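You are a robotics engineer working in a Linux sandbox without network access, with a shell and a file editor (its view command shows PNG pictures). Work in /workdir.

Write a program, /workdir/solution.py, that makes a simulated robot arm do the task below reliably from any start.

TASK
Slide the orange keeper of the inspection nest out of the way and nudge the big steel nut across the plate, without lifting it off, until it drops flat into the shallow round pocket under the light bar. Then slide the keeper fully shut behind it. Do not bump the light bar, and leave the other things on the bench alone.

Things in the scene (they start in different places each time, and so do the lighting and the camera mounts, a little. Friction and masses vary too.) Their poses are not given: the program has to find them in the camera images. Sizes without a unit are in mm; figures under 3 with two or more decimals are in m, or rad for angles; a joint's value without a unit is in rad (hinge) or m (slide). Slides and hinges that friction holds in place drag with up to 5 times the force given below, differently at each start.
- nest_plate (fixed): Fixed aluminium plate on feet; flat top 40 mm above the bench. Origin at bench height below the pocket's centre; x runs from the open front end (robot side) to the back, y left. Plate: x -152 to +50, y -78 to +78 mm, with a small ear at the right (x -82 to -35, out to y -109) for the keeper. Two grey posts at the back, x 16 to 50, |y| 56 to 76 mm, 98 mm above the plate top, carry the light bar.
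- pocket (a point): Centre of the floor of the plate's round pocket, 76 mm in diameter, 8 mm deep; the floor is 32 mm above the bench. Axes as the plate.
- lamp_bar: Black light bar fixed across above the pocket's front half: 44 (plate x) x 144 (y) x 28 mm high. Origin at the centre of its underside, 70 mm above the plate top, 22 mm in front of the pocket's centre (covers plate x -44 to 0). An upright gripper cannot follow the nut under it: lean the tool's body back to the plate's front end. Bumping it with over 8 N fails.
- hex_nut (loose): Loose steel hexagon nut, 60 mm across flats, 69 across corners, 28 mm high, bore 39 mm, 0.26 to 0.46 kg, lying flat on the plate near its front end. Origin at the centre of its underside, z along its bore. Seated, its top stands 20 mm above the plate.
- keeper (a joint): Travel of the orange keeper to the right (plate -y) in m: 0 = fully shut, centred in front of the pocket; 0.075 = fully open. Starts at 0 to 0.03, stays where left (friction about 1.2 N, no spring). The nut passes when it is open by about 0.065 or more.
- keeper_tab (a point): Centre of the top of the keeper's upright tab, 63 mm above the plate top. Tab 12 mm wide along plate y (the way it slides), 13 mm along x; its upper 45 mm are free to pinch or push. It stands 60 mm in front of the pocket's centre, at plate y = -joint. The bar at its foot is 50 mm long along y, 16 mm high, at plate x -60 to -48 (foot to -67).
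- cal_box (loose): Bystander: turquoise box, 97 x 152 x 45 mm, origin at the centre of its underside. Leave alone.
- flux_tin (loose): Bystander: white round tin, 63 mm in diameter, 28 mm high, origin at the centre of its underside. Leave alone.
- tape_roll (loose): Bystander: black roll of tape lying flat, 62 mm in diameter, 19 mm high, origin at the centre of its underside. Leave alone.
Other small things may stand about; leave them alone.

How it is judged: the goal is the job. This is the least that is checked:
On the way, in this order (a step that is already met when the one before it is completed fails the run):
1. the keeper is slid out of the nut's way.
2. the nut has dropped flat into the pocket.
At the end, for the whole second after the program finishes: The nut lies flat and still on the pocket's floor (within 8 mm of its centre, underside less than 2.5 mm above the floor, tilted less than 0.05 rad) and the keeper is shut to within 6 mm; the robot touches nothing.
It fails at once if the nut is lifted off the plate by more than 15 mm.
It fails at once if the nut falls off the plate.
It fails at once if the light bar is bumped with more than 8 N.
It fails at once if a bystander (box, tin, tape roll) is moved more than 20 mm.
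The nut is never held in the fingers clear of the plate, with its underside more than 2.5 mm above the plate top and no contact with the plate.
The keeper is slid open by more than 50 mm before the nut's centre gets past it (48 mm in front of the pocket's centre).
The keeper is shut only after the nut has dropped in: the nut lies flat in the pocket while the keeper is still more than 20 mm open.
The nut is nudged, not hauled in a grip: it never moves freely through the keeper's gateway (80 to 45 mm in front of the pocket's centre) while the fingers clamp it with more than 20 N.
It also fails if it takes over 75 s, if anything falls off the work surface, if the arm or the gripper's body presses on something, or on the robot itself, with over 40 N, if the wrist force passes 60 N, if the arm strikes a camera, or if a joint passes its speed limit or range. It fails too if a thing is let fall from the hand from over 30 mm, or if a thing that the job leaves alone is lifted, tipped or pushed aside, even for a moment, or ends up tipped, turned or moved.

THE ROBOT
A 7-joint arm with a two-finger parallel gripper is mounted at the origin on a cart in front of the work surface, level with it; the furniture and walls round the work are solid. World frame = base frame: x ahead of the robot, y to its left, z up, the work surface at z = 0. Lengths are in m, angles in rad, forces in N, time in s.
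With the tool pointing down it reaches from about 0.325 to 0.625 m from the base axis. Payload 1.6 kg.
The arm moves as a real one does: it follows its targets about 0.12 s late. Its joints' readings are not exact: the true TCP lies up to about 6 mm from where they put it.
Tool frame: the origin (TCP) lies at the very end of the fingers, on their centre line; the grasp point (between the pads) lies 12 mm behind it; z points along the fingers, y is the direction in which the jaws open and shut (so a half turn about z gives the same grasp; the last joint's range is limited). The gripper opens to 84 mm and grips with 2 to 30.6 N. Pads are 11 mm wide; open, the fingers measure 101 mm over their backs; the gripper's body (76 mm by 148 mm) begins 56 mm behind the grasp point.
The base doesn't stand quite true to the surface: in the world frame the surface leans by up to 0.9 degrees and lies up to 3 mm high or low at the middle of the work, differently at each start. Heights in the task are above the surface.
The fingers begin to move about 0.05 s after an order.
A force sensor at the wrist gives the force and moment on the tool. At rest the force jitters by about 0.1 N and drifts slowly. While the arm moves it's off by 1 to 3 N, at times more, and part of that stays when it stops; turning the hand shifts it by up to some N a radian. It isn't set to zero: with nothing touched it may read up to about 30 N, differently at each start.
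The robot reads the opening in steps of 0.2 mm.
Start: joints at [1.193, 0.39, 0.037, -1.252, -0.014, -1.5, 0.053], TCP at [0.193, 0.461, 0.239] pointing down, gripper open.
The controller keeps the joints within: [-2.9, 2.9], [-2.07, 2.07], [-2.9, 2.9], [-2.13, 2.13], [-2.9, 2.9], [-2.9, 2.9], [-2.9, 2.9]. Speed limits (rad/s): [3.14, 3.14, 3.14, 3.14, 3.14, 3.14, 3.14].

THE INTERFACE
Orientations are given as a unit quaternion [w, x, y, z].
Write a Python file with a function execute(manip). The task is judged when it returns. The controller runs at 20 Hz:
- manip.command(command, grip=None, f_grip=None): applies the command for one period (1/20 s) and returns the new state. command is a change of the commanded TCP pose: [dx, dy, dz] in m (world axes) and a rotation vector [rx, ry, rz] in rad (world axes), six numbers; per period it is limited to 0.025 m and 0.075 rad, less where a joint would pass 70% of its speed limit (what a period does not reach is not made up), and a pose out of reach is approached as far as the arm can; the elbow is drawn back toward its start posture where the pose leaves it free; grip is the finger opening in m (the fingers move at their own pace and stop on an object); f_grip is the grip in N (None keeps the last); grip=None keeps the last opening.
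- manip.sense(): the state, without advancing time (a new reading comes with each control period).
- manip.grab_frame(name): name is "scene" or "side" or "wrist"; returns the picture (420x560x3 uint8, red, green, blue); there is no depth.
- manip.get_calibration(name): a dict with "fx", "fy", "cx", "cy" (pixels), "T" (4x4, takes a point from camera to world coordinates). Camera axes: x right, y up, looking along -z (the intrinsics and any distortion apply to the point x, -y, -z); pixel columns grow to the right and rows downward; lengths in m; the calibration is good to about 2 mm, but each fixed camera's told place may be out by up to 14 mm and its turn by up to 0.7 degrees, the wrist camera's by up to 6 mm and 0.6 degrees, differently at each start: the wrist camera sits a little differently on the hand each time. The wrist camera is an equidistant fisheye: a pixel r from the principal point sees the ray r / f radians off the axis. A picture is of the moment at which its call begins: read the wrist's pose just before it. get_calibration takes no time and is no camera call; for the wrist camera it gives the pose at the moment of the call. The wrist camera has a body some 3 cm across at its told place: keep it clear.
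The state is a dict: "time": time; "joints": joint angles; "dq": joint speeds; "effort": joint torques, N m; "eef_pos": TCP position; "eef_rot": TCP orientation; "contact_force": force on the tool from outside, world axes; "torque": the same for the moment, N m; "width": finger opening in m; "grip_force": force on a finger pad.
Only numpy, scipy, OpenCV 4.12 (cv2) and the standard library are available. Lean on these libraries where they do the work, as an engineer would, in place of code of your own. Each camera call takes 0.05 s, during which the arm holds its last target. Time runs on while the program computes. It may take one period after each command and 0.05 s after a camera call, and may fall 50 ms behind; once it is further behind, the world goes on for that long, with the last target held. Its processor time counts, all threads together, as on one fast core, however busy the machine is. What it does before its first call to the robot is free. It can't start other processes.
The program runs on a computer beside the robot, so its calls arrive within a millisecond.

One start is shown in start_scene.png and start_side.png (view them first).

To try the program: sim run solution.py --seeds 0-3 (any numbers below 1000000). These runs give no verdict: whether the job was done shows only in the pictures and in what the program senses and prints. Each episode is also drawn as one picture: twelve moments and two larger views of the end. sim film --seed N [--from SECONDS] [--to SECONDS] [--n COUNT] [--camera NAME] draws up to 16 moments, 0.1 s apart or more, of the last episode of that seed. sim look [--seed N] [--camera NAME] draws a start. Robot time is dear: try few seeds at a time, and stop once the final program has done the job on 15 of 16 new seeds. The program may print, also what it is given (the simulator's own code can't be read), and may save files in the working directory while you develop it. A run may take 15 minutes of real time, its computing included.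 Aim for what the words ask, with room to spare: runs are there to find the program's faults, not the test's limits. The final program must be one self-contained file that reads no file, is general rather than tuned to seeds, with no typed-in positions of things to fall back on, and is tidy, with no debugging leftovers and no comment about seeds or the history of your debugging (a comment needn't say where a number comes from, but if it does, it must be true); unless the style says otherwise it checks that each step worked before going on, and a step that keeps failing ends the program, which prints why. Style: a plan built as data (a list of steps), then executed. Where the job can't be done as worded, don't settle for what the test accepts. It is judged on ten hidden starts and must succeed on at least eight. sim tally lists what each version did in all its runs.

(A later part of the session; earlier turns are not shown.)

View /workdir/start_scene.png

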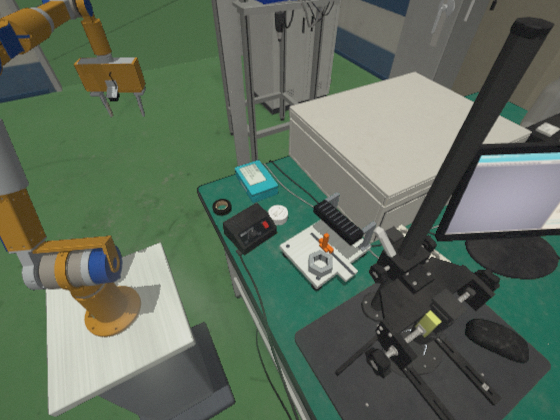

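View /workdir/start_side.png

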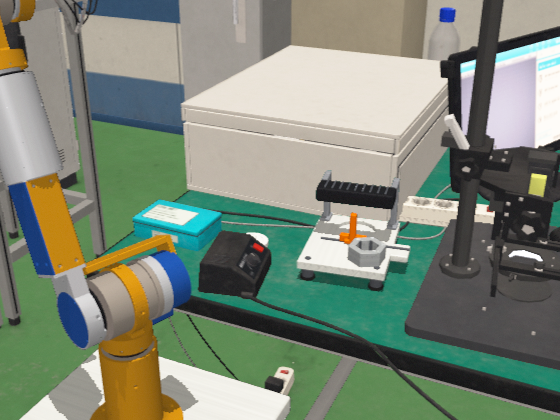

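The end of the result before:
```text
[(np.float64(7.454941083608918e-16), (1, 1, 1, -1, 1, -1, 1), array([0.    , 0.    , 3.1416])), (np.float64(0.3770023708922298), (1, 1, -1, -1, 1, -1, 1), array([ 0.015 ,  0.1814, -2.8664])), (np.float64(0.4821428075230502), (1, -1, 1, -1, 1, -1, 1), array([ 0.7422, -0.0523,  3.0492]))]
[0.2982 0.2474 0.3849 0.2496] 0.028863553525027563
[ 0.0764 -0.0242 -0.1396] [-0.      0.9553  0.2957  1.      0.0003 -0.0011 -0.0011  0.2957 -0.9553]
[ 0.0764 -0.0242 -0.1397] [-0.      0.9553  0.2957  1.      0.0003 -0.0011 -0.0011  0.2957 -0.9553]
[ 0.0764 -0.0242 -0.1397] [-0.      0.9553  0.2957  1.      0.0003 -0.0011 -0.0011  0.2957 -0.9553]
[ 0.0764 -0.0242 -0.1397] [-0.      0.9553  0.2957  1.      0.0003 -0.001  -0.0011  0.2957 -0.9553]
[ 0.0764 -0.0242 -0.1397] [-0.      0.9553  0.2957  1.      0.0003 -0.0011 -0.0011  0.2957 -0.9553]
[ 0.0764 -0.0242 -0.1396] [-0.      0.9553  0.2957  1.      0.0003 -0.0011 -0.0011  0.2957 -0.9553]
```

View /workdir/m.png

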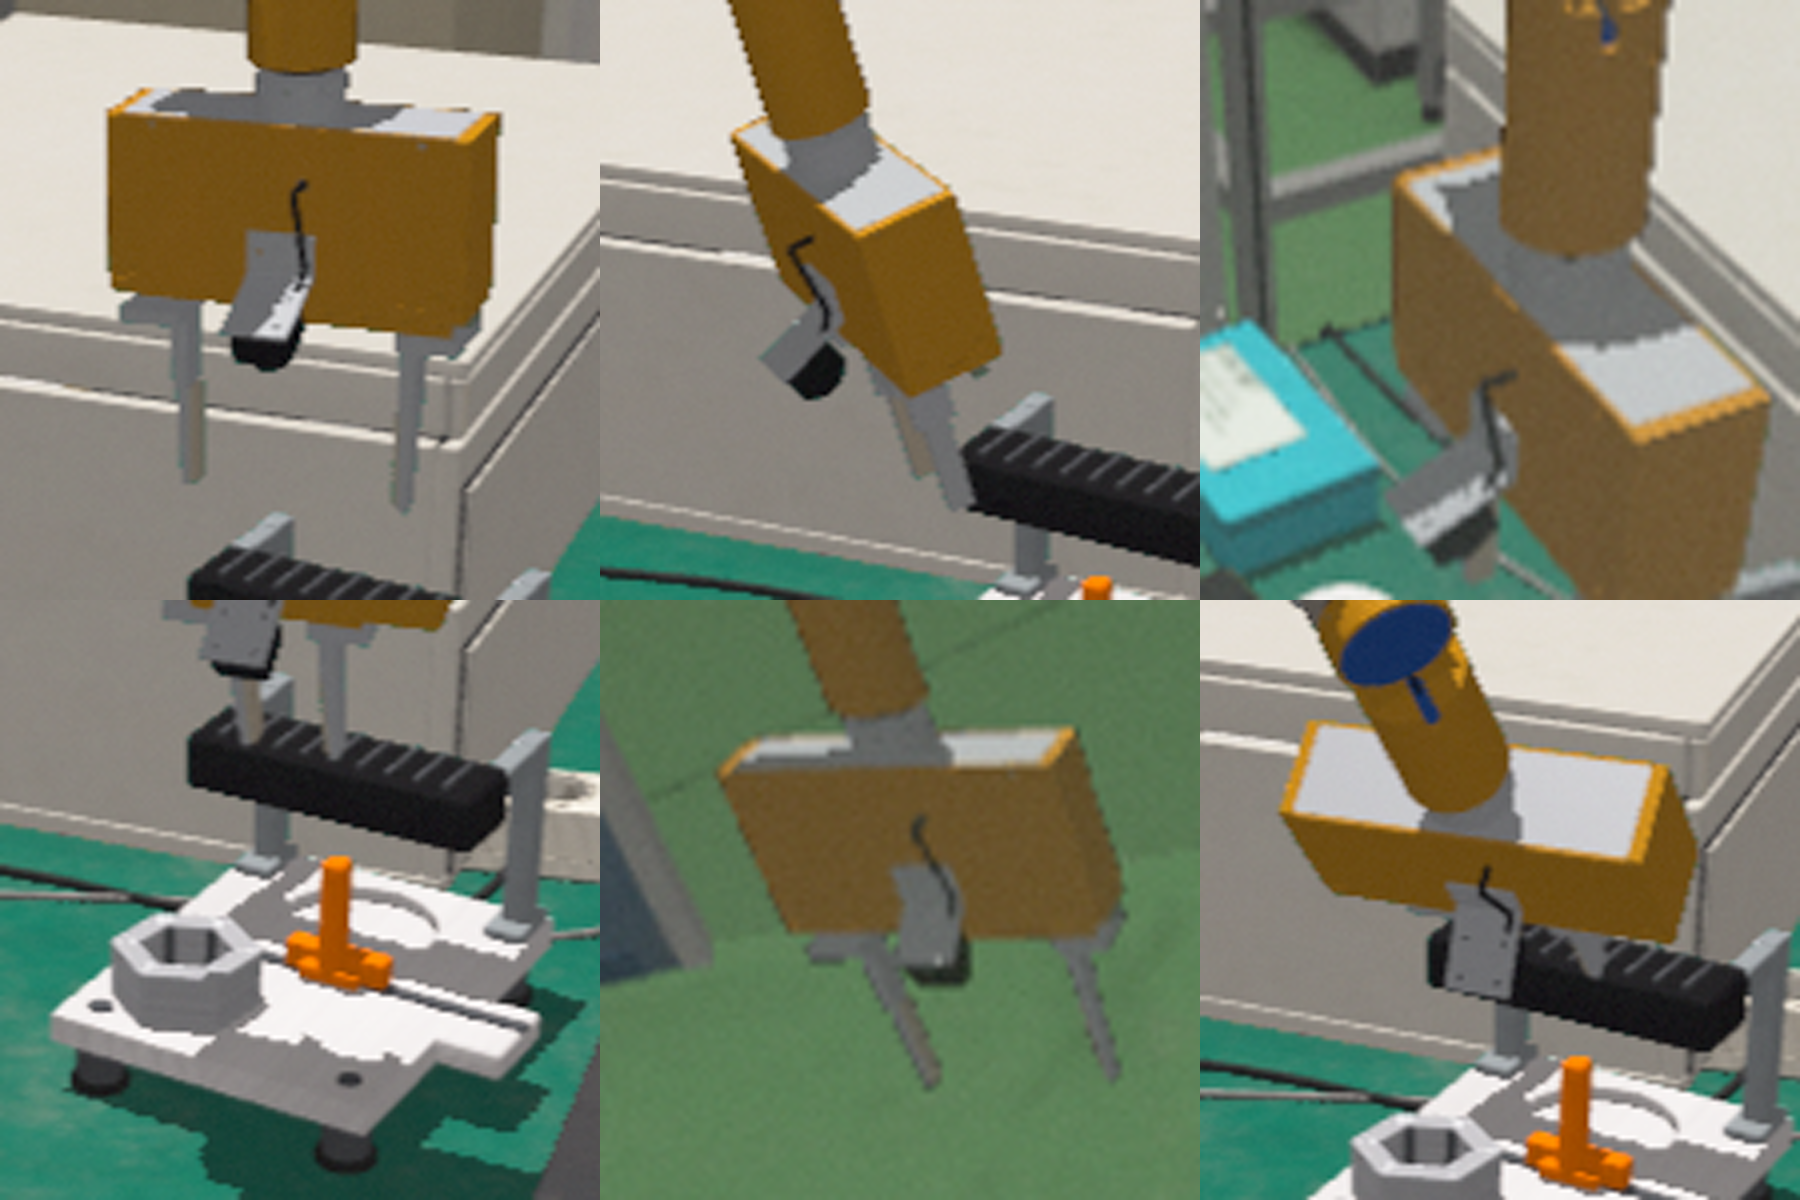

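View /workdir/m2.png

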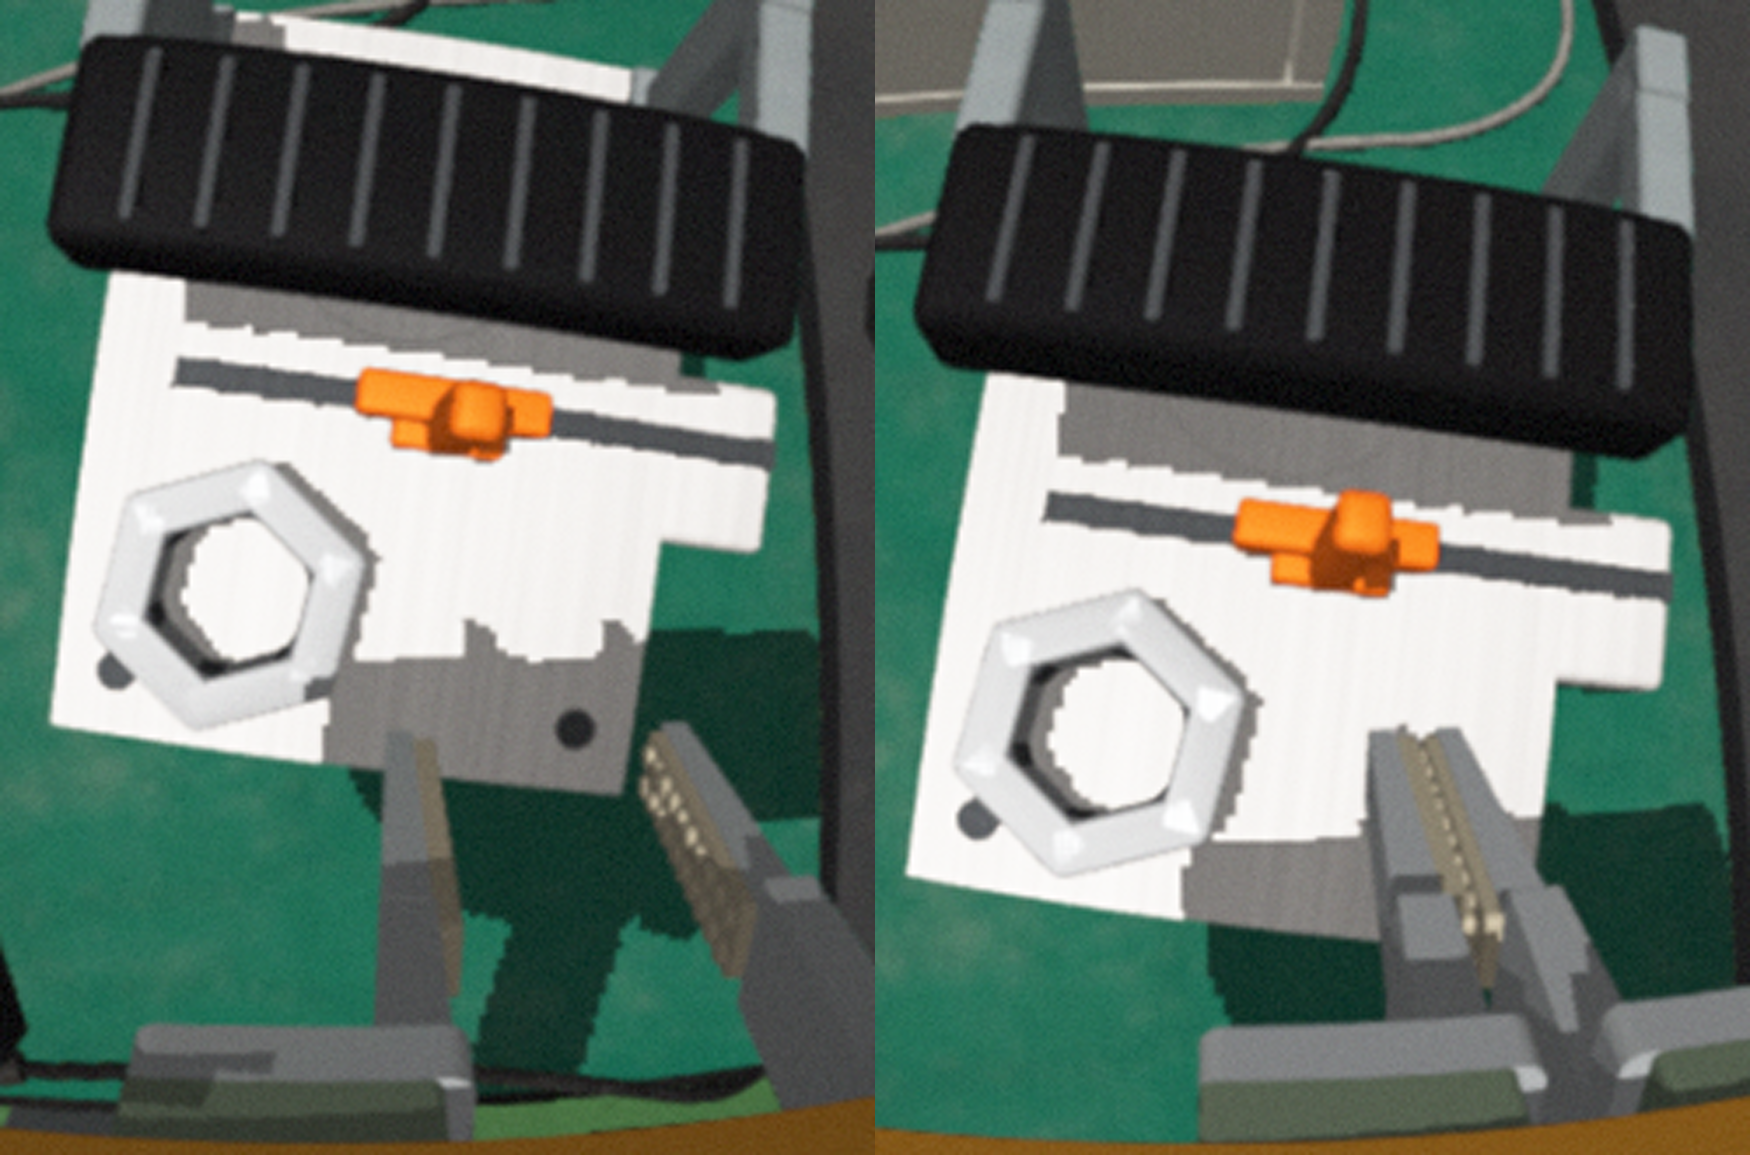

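```bash
cd /workdir; cat > tri.py <<'E'
import pickle,glob,numpy as np,cv2
from scipy.spatial.transform import Rotation as Rot
from scipy.optimize import least_squares
np.set_printoptions(precision=4,suppress=True)
log,sh=pickle.load(open(sorted(glob.glob('d/p1*'))[0],'rb'))
def ray(c,u,v,fish=False):
    x,y=(u-c['cx'])/c['fx'],(v-c['cy'])/c['fy']
    if fish:
        r=np.hypot(x,y);d=np.array([x/r*np.sin(r),-y/r*np.sin(r),-np.cos(r)])
    else: d=np.array([x,-y,-1])
    d=c['T'][:3,:3]@d
    return c['T'][:3,3],d/np.linalg.norm(d)
def tri(rs):
    A=sum(np.eye(3)-np.outer(d,d) for o,d in rs);b=sum((np.eye(3)-np.outer(d,d))@o for o,d in rs)
    p=np.linalg.solve(A,b);return p,[round(np.linalg.norm(np.cross(p-o,d)),4) for o,d in rs]
if __name__=='__main__':
    s=sh[1]
    o,d=ray(s['wrist'][1],445,107,True);print('pole base',o+d*(0.02-o[2])/d[2])
    print('lever',tri([ray(s['scene'][1],378,220),ray(s['side'][1],441,100)]))
    print('tab',tri([ray(s['scene'][1],333,238),ray(s['side'][1],364,215),ray(s['wrist'][1],313,138,True)]))
    Q=np.array([s['joints'] for s in log]);P=np.array([s['eef_pos'] for s in log])
    r=Rot.identity(len(Q));Rs=[]
    for i,a in enumerate('zyzyzyz'):
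        r=r*Rot.from_euler(a,(1,1,1,-1,1,-1,1)[i]*Q[:,i]);Rs.append(r)
    cols=[np.tile([0,0,1.],(len(Q),1))]+[Rs[i].apply([0,0,1]) for i in (1,3,5)]+[Rs[i].apply([1,0,0]) for i in range(7)]+[Rs[i].apply([0,1,0]) for i in (0,2,4,6)]
    A=np.stack(cols,-1).reshape(-1,len(cols))
    x=np.linalg.lstsq(A,P.ravel(),rcond=None)[0];print(x,np.abs(A@x-P.ravel()).max())
E
python3 tri.py
python3 -c "
import pickle,glob,cv2,numpy as np
log,sh=pickle.load(open(sorted(glob.glob('d/p1*'))[-1],'rb'))
def z(im,x,y,w,h,k): return cv2.resize(im[y:y+h,x:x+w],None,fx=k,fy=k,interpolation=cv2.INTER_CUBIC)
cv2.imwrite('m.png',np.hstack([z(sh[0]['side'][0],340,60,220,220,4),z(sh[0]['scene'][0],280,130,220,220,4)])[...,::-1])
"
```

View /workdir/m.png

```text
pole base [ 0.5626 -0.298   0.02  ]
lever (array([ 0.5122, -0.2651,  0.3114]), [np.float64(0.0073), np.float64(0.0073)])
tab (array([ 0.5284, -0.1356,  0.0875]), [np.float64(0.0043), np.float64(0.0033), np.float64(0.0026)])
[ 0.202   0.3726  0.3568  0.2825  0.     -0.     -0.      0.     -0.
  0.     -0.      0.0582 -0.0433 -0.0365  0.    ] 1.6653345369377348e-15
```

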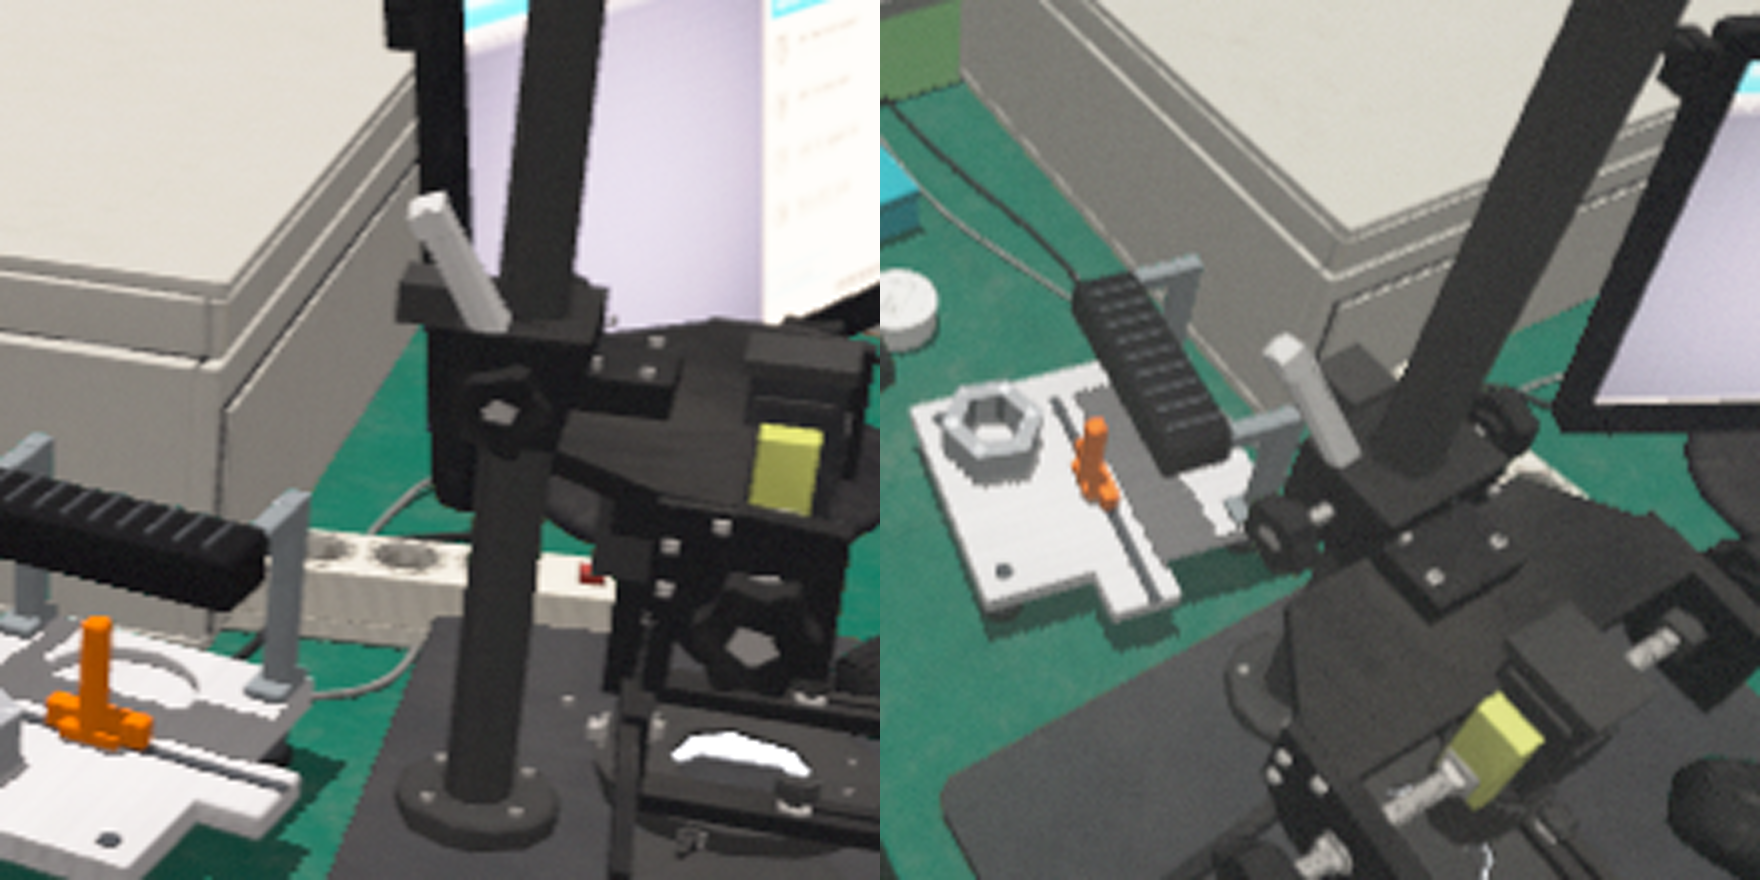

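```bash
cd /workdir; python3 - <<'E'
s=open('probe1.py').read()
i=s.index("    shot()\n    go([0.42")
s=s[:i]+'''    for i in range(8): s=m.command(np.zeros(6))
    st={'p':s['eef_pos'].copy(),'R':quat(s['eef_rot'])}
    shot()
    go([0.42,0.15,0.30],tool(0.3,0),2.5)
    T=m.get_calibration('scene')['T']
    go([0.40,-0.13,0.30],tool(-0.2,0),2.0,0.03); shot()
    R=np.c_[T[:3,0],T[:3,2],-T[:3,1]]
    print(np.linalg.det(R))
    p=T[:3,3]-0.42*T[:3,2]+0.07*R[:,2]
    go(p,Rot.from_matrix(R),2.5); shot()
    go([0.40,-0.13,0.30],tool(-0.2,0),2.5); shot()
    go([0.42,-0.12,0.20],tool(-0.4,0.5),2.0,0.0); shot()
    go([0.47,-0.12,0.14],tool(0,0.4),2.0,0.084); shot()
    go([0.47,-0.12,0.14],tool(0,0.4),.5,0.03); shot()
    pickle.dump((log,shots),open('d/p2_%d.pkl'%int(time.time()*1000),'wb'))
'''
open('probe2.py','w').write(s)
E
sim run probe2.py --seeds 1
python3 -c "
import pickle,glob,cv2,numpy as np
log,sh=pickle.load(open(sorted(glob.glob('d/p2*'))[-1],'rb'))
cv2.imwrite('m.png',np.vstack([np.hstack([s['wrist'][0] for s in sh[i:i+3]]) for i in (1,4)])[...,::-1])
from scipy.spatial.transform import Rotation as Rot
s=sh[2];im,c=s['scene'];R=Rot.from_quat(s['s']['eef_rot'][[1,2,3,0]])
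k=7.;X,Z=np.meshgrid(np.arange(-110,110,1/k),np.arange(-170,20,1/k))
P=R.apply(np.c_[X.ravel(),0*X.ravel(),Z.ravel()]/1000)+s['s']['eef_pos']
q=(P-c['T'][:3,3])@c['T'][:3,:3]
u=c['cx']+c['fx']*q[:,0]/-q[:,2];v=c['cy']-c['fy']*q[:,1]/-q[:,2]
o=cv2.remap(im,u.reshape(X.shape).astype('f'),v.reshape(X.shape).astype('f'),cv2.INTER_CUBIC)
for x in range(-100,110,20): cv2.line(o,(int((x+110)*k),0),(int((x+110)*k),2000),(255,255,0),1);cv2.putText(o,str(x),(int((x+110)*k),15),0,.6,(255,0,0),2)
for x in range(-160,20,20): cv2.line(o,(0,int((x+170)*k)),(2000,int((x+170)*k)),(255,255,0),1);cv2.putText(o,str(x),(0,int((x+170)*k)),0,.6,(255,0,0),2)
cv2.imwrite('m2.png',o[...,::-1])
"
```

View /workdir/m.png

View /workdir/m2.png

```text
seed 1: ran (20.25 s)
  peaks (forces smoothed over 0.04 s; joint_speed as a share of its limit): {'wrist_N': 0.49, 'joint_speed': 0.21}
  printed:
    3.55 [ 0.0054 -0.0006  0.0011] [-0.0121 -0.004  -0.0014] [ 0.5347  0.2922 -0.1939 -1.2224  0.0429 -1.6325  0.0529] [ 1.5244 -7.1285 -3.706 ] 0.0845
    6.05 [ 0.0058 -0.0019  0.0013] [-0.0122  0.0017 -0.0032] [-0.0544  0.2348 -0.2564 -1.2974  0.047  -1.6147 -0.0987] [ 0.7792 -7.4218 -3.252 ] 0.03
    1.0
    9.2 [ 0.0048 -0.0019  0.0014] [-0.0125  0.0022 -0.0023] [ 0.0399  0.3323 -0.2673 -1.366  -0.706  -1.6655  0.2373] [ 1.0241 -7.1093 -3.2453] 0.03
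    12.35 [ 0.0048 -0.0018  0.0014] [-0.0115  0.0017 -0.0034] [-0.1836  0.1998 -0.09   -1.3286  0.0063 -1.6127 -0.0682] [ 1.135  -7.8872 -3.1956] 0.03
    15.0 [ 0.0051 -0.0012  0.0017] [-0.0082  0.0018 -0.0076] [-0.0437 -0.0577 -0.0978 -2.0052 -0.2115 -0.7197  0.3885] [ 0.9382 -7.5765 -3.3523] 0.0005
    17.65 [ 0.005  -0.002   0.0014] [-0.0094 -0.0009 -0.0081] [-0.1914  0.1959 -0.077  -1.8469  0.1615 -0.7142 -0.3593] [ 0.922  -7.6592 -3.6359] 0.084
    18.8 [ 0.0049 -0.0019  0.0014] [-0.0094 -0.0008 -0.0081] [-0.1872  0.1965 -0.0814 -1.8464  0.1628 -0.7144 -0.3599] [ 0.9298 -7.6103 -3.5812] 0.03
seed 1 drawn, picture: /workdir/pics/film_3_1.png
1 run
```

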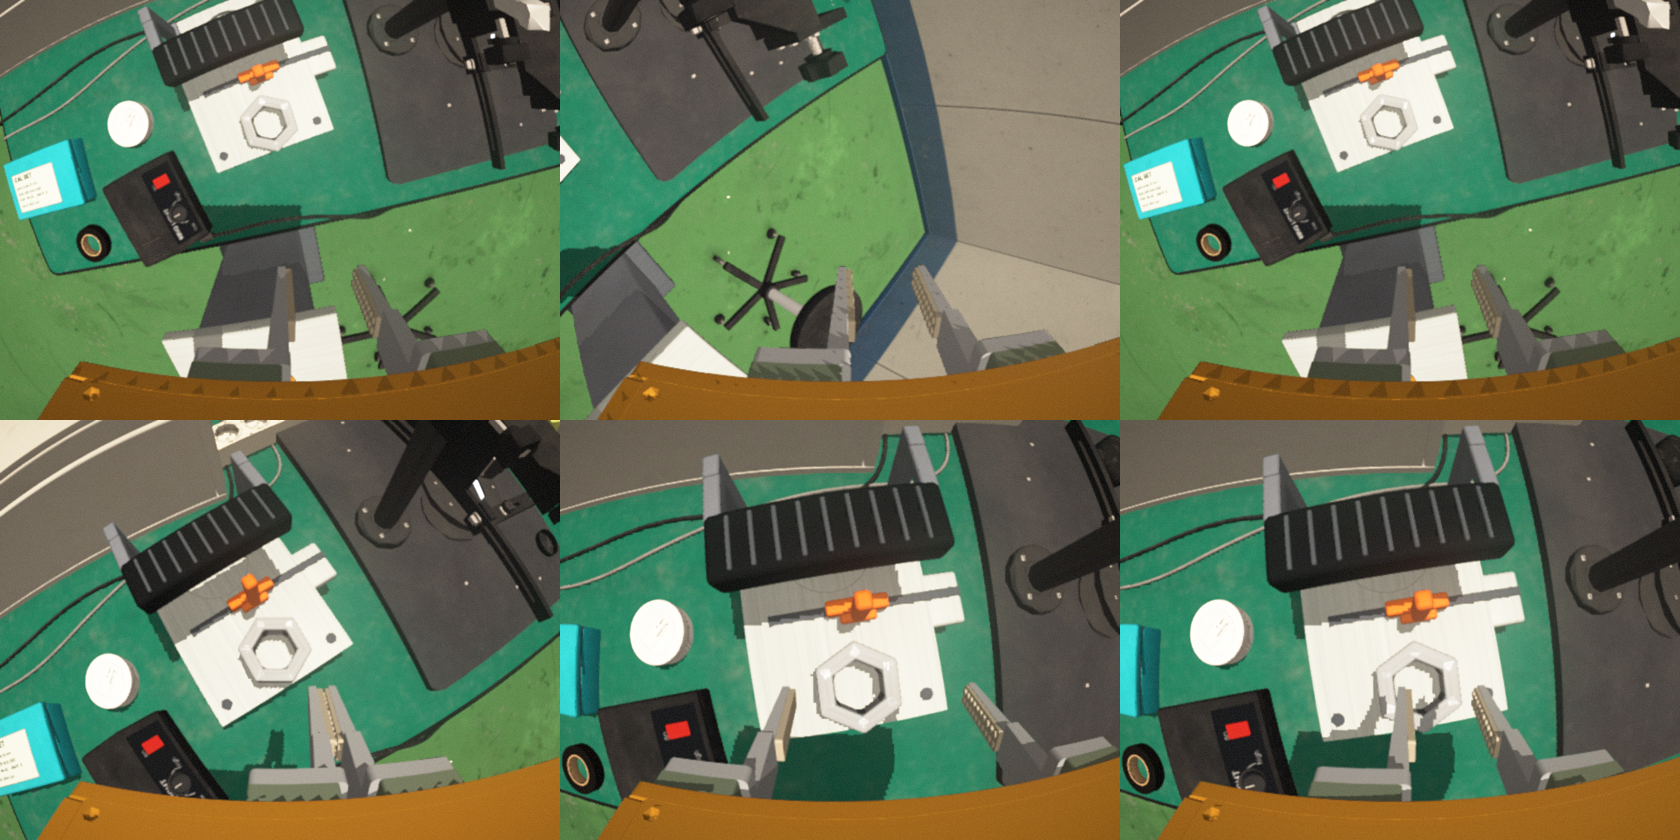

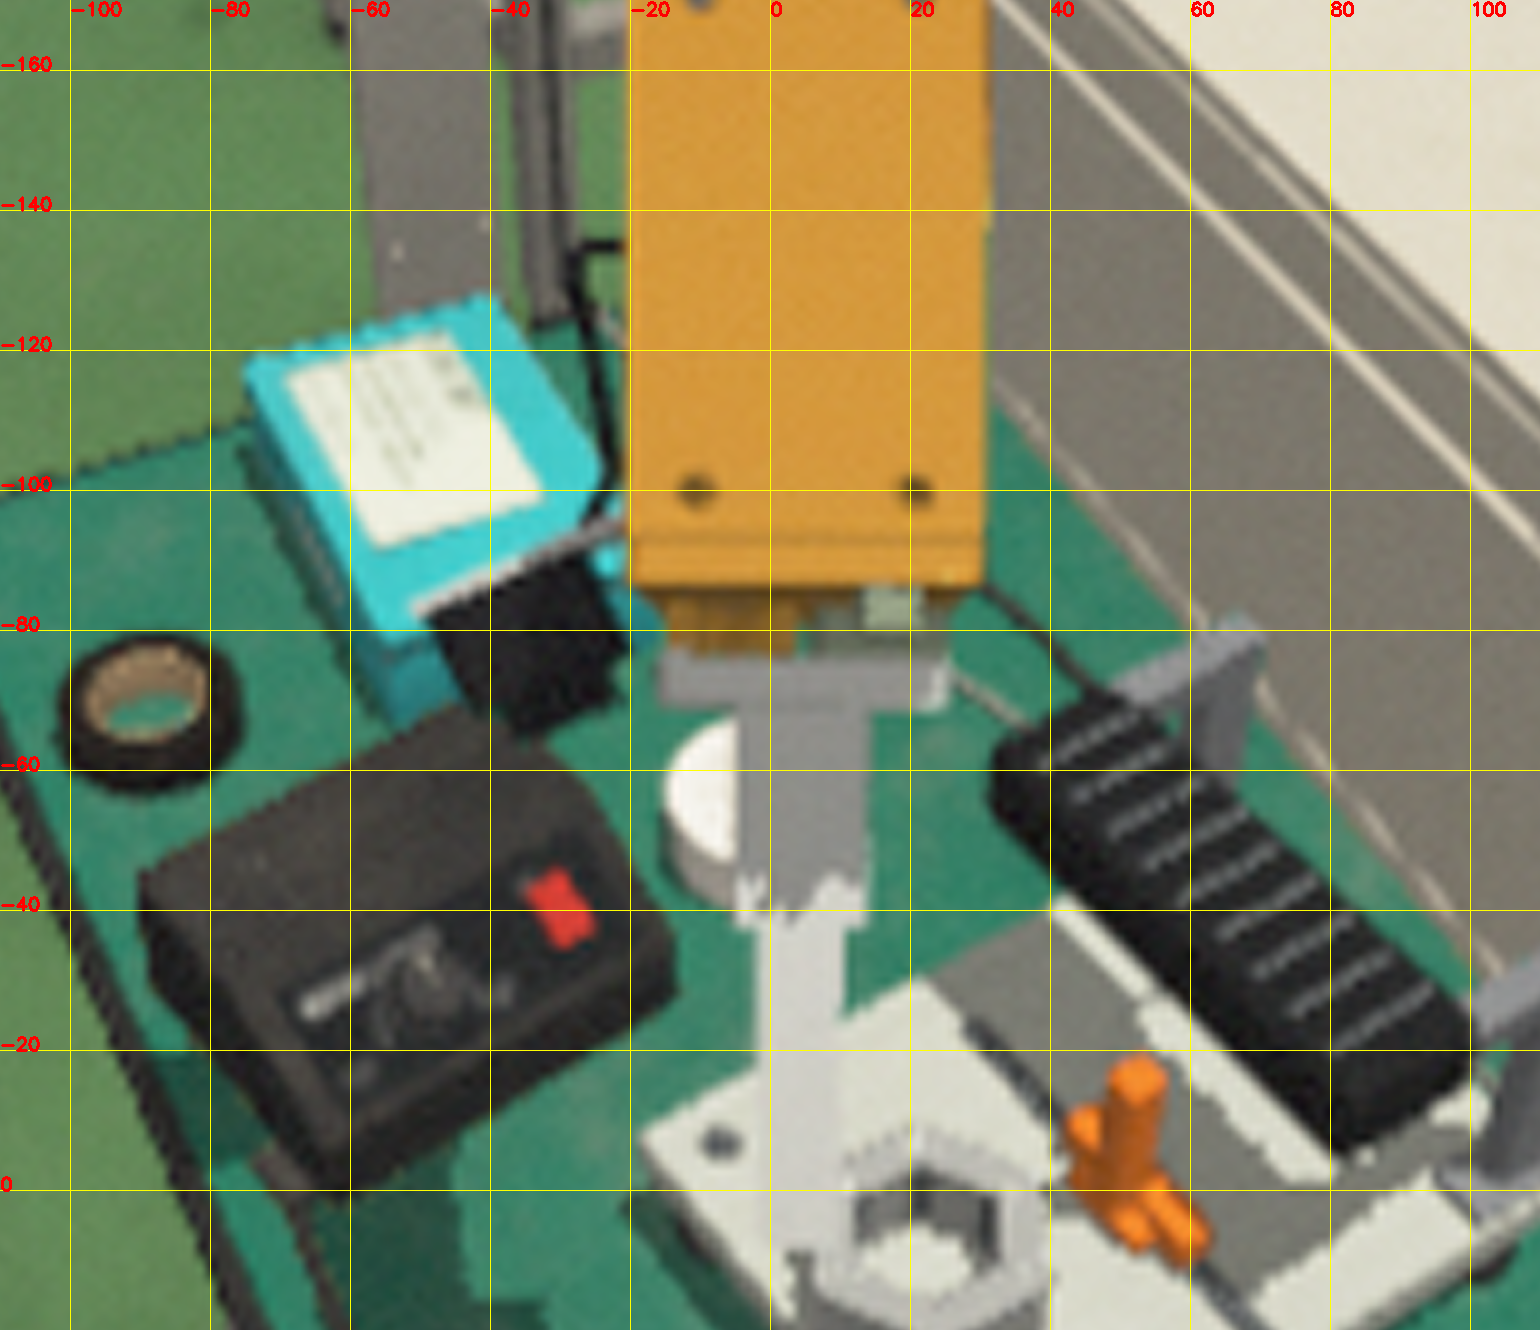

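```bash
cd /workdir; cat > off1.py <<'E'
import pickle,glob,numpy as np,cv2
from scipy.spatial.transform import Rotation as Rot
from scipy.optimize import least_squares
from scipy.ndimage import map_coordinates
from tri import ray,tri
np.set_printoptions(precision=4,suppress=True)
def proj(c,P,fish=True):
    q=(P-c['T'][:3,3])@c['T'][:3,:3]; x,y,z=q[...,0],-q[...,1],-q[...,2]
    r=np.hypot(x,y); k=np.arctan2(r,z)/r if fish else 1/z
    return np.stack([c['cx']+c['fx']*x*k,c['cy']+c['fy']*y*k],-1)
def tf(p,X): return Rot.from_rotvec(p[3:]).apply(X.reshape(-1,3)).reshape(X.shape)+p[:3]
E=[((-152,-74),(-152,74)),((-148,78),(-60,78)),((-86,-78),(-148,-78)),((-39,-109),(-78,-109))]
def fit(im,c,p):
    A=[];N=[]
    for a,b in E:
        a,b=np.array(a,float),np.array(b,float);L=np.linalg.norm(b-a);d=(b-a)/L
        for t in np.arange(0,L,2): A.append(np.r_[a+d*t,0]/1000);N.append([d[1],-d[0],0])
    A=np.array(A);N=np.array(N);g=im[...,0].astype(float)
    for R in (12,8,4,2,2):
        u=proj(c,tf(p,A));t=proj(c,tf(p,A+np.cross(N,[0,0,1e-3])))-u;n=np.c_[t[:,1],-t[:,0]];n/=np.linalg.norm(n,axis=1)[:,None]
        n*=np.sign(((proj(c,tf(p,A+N*1e-3))-u)*n).sum(1))[:,None]
        s=np.arange(-R,R+.01,.25);f=lambda o:map_coordinates(g,[u[:,1,None]+n[:,1,None]*(s+o),u[:,0,None]+n[:,0,None]*(s+o)],order=1)
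        G=f(.75)-f(-.75);k=G.argmax(1);ok=G.max(1)>20;m=u+n*s[k][:,None]
        r=least_squares(lambda p:np.r_[((proj(c,tf(p,A))-m)*n).sum(1)[ok],p[3:5]/.005],p,loss='cauchy',f_scale=max(.5,R/4),x_scale=[.001]*3+[.01]*3);p=r.x
    print(p,ok.sum(),np.median(abs(r.fun)))
    return p
def rect(im,c,p,z,k=5):
    Y,X=np.meshgrid(np.arange(90,-120,-1/k),np.arange(-20,-165,-1/k))
    u=proj(c,tf(p,np.stack([X,Y,X*0+z],-1)/1000)).astype('f')
    o=cv2.remap(im,u[...,0],u[...,1],cv2.INTER_CUBIC)
    for y in range(80,-120,-20): cv2.line(o,((90-y)*k,0),((90-y)*k,2000),(0,0,255),1);cv2.putText(o,str(y),((90-y)*k,15),0,.5,(255,0,0),1)
    for x in range(-40,-165,-20): cv2.line(o,(0,(-20-x)*k),(2000,(-20-x)*k),(0,0,255),1);cv2.putText(o,str(x),(0,(-20-x)*k),0,.5,(255,0,0),1)
    return o
if __name__=='__main__':
    _,s0=pickle.load(open(sorted(glob.glob('d/p1*'))[0],'rb'));_,s1=pickle.load(open(sorted(glob.glob('d/p2*'))[0],'rb'))
    def init(c,a,b):
        P=[]
        for u in (a,b):
            o,d=ray(c,*u,True);P.append(o+d*(.04-o[2])/d[2])
        y=P[0]-P[1];yaw=np.arctan2(-y[0],y[1]);return np.r_[(P[0]+P[1])/2+.152*np.array([np.cos(yaw),np.sin(yaw),0]),0,0,yaw]
    p=init(s0[2]['wrist'][1],(194,267),(358,287));p0=[fit(*s['wrist'],p) for s in s0[1:]]
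    p=init(s1[4]['wrist'][1],(223,305),(353,224));p1=[fit(*s1[i]['wrist'],p) for i in (1,3,4,5,6)]
    cv2.imwrite('m.png',np.vstack([np.hstack([rect(*s0[3]['wrist'],p0[2],z) for z in (0,28)]),np.hstack([rect(*s1[5]['wrist'],p1[3],z) for z in (0,28)])])[...,::-1])
    for s in (s0[0],s1[0]):
        for n in ('scene','side'):
            h=cv2.cvtColor(s[n][0],cv2.COLOR_RGB2HSV);m=(h[...,1]>140)&(h[...,2]>80)&(h[...,0]<30)
            print(n,np.bincount(h[...,0][m&(np.arange(560)>270)]),np.bincount(h[...,0][m&(np.arange(560)<270)]))
    s=s0[0]
    for nm,a,b in (('lever',(1283-880,348),(428,203)),('knob',(1270-880,535),(497,412)),('block',(1322-880,358),(400,268)),('blockfront',(1300-880,450),(448,330))):
        print(nm,tri([ray(s['scene'][1],280+a[0]/4,130+a[1]/4),ray(s['side'][1],340+b[0]/4,60+b[1]/4)]))
    print('tab',tri([ray(s['scene'][1],280+217/4,130+425/4),ray(s['side'][1],340+97/4,60+622/4)]))
E
python3 off1.py
```

View /workdir/m.png

```text
[ 0.5896 -0.1256  0.036   0.0009  0.0437 -0.1318] 165 0.02482777477157045
[ 0.5892 -0.1261  0.0356  0.0007  0.0385 -0.1311] 162 0.20995166559377854
[ 0.5892 -0.1266  0.0348  0.0009  0.0443 -0.13  ] 149 0.15475220484474062
[ 0.5999 -0.1286  0.0339  0.0005  0.0384 -0.1278] 110 0.23969629841055584
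[ 0.5897 -0.1224  0.0346  0.0006  0.0419 -0.1306] 160 0.2485141028543098
[ 0.5842 -0.0866  0.0342  0.0006  0.0531  0.1607] 169 0.23344099764172152
[ 0.5842 -0.0865  0.0345  0.0006  0.0513  0.1612] 169 0.20778773243111823
[ 0.5846 -0.0868  0.0322  0.0014  0.0562  0.1609] 169 0.020974027202166963
[ 0.5837 -0.088   0.0333  0.0006  0.044   0.1606] 155 0.23108264992687913
[ 0.5838 -0.0882  0.0347  0.0002  0.0313  0.159 ] 147 0.22287496724207945
scene [ 0  3 12  3  0  0  0  0  0  0 34 70 15  6 10] [   0    0    2    0    0    0    0    0    0    0    0    0    0    0
    0    0    4  142 1932 3318 1084   89    1]
side [  0   0  14  10   1   0   0   0   0   0   1   8  18  21 297  27  19  19
   1] [   2   32   26    1    0    0    0    0    0    0    0    0    0    0
    0    0    5   53  604 8413 1687   15   13   21   11]
scene [ 0  0  0  0  0  0  0  0  0  0  3 18 78 46 21  5] [   3    7   23    2    0    0    0    0    0    0    0    0    0    0
    0    0   20  531 7042 1856  102   22    9    3]
side [  0   0   4  14   3   0   0   0   0   0   3   5  23  15 178  14  12  29
   9] [   1   19   41    5    0    0    0    0    0    0    0    0    0    0
    0    9   38  138 1769 8029  586  538   21   36   15    7    3]
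lever (array([ 0.5291, -0.2637,  0.2948]), [np.float64(0.0031), np.float64(0.0031)])
knob (array([ 0.5089, -0.3031,  0.2166]), [np.float64(0.001), np.float64(0.001)])
block (array([ 0.5779, -0.2465,  0.2477]), [np.float64(0.0014), np.float64(0.0014)])
blockfront (array([ 0.541 , -0.2773,  0.2355]), [np.float64(0.0012), np.float64(0.0012)])
tab (array([ 0.5435, -0.1273,  0.0769]), [np.float64(0.0032), np.float64(0.0032)])
```

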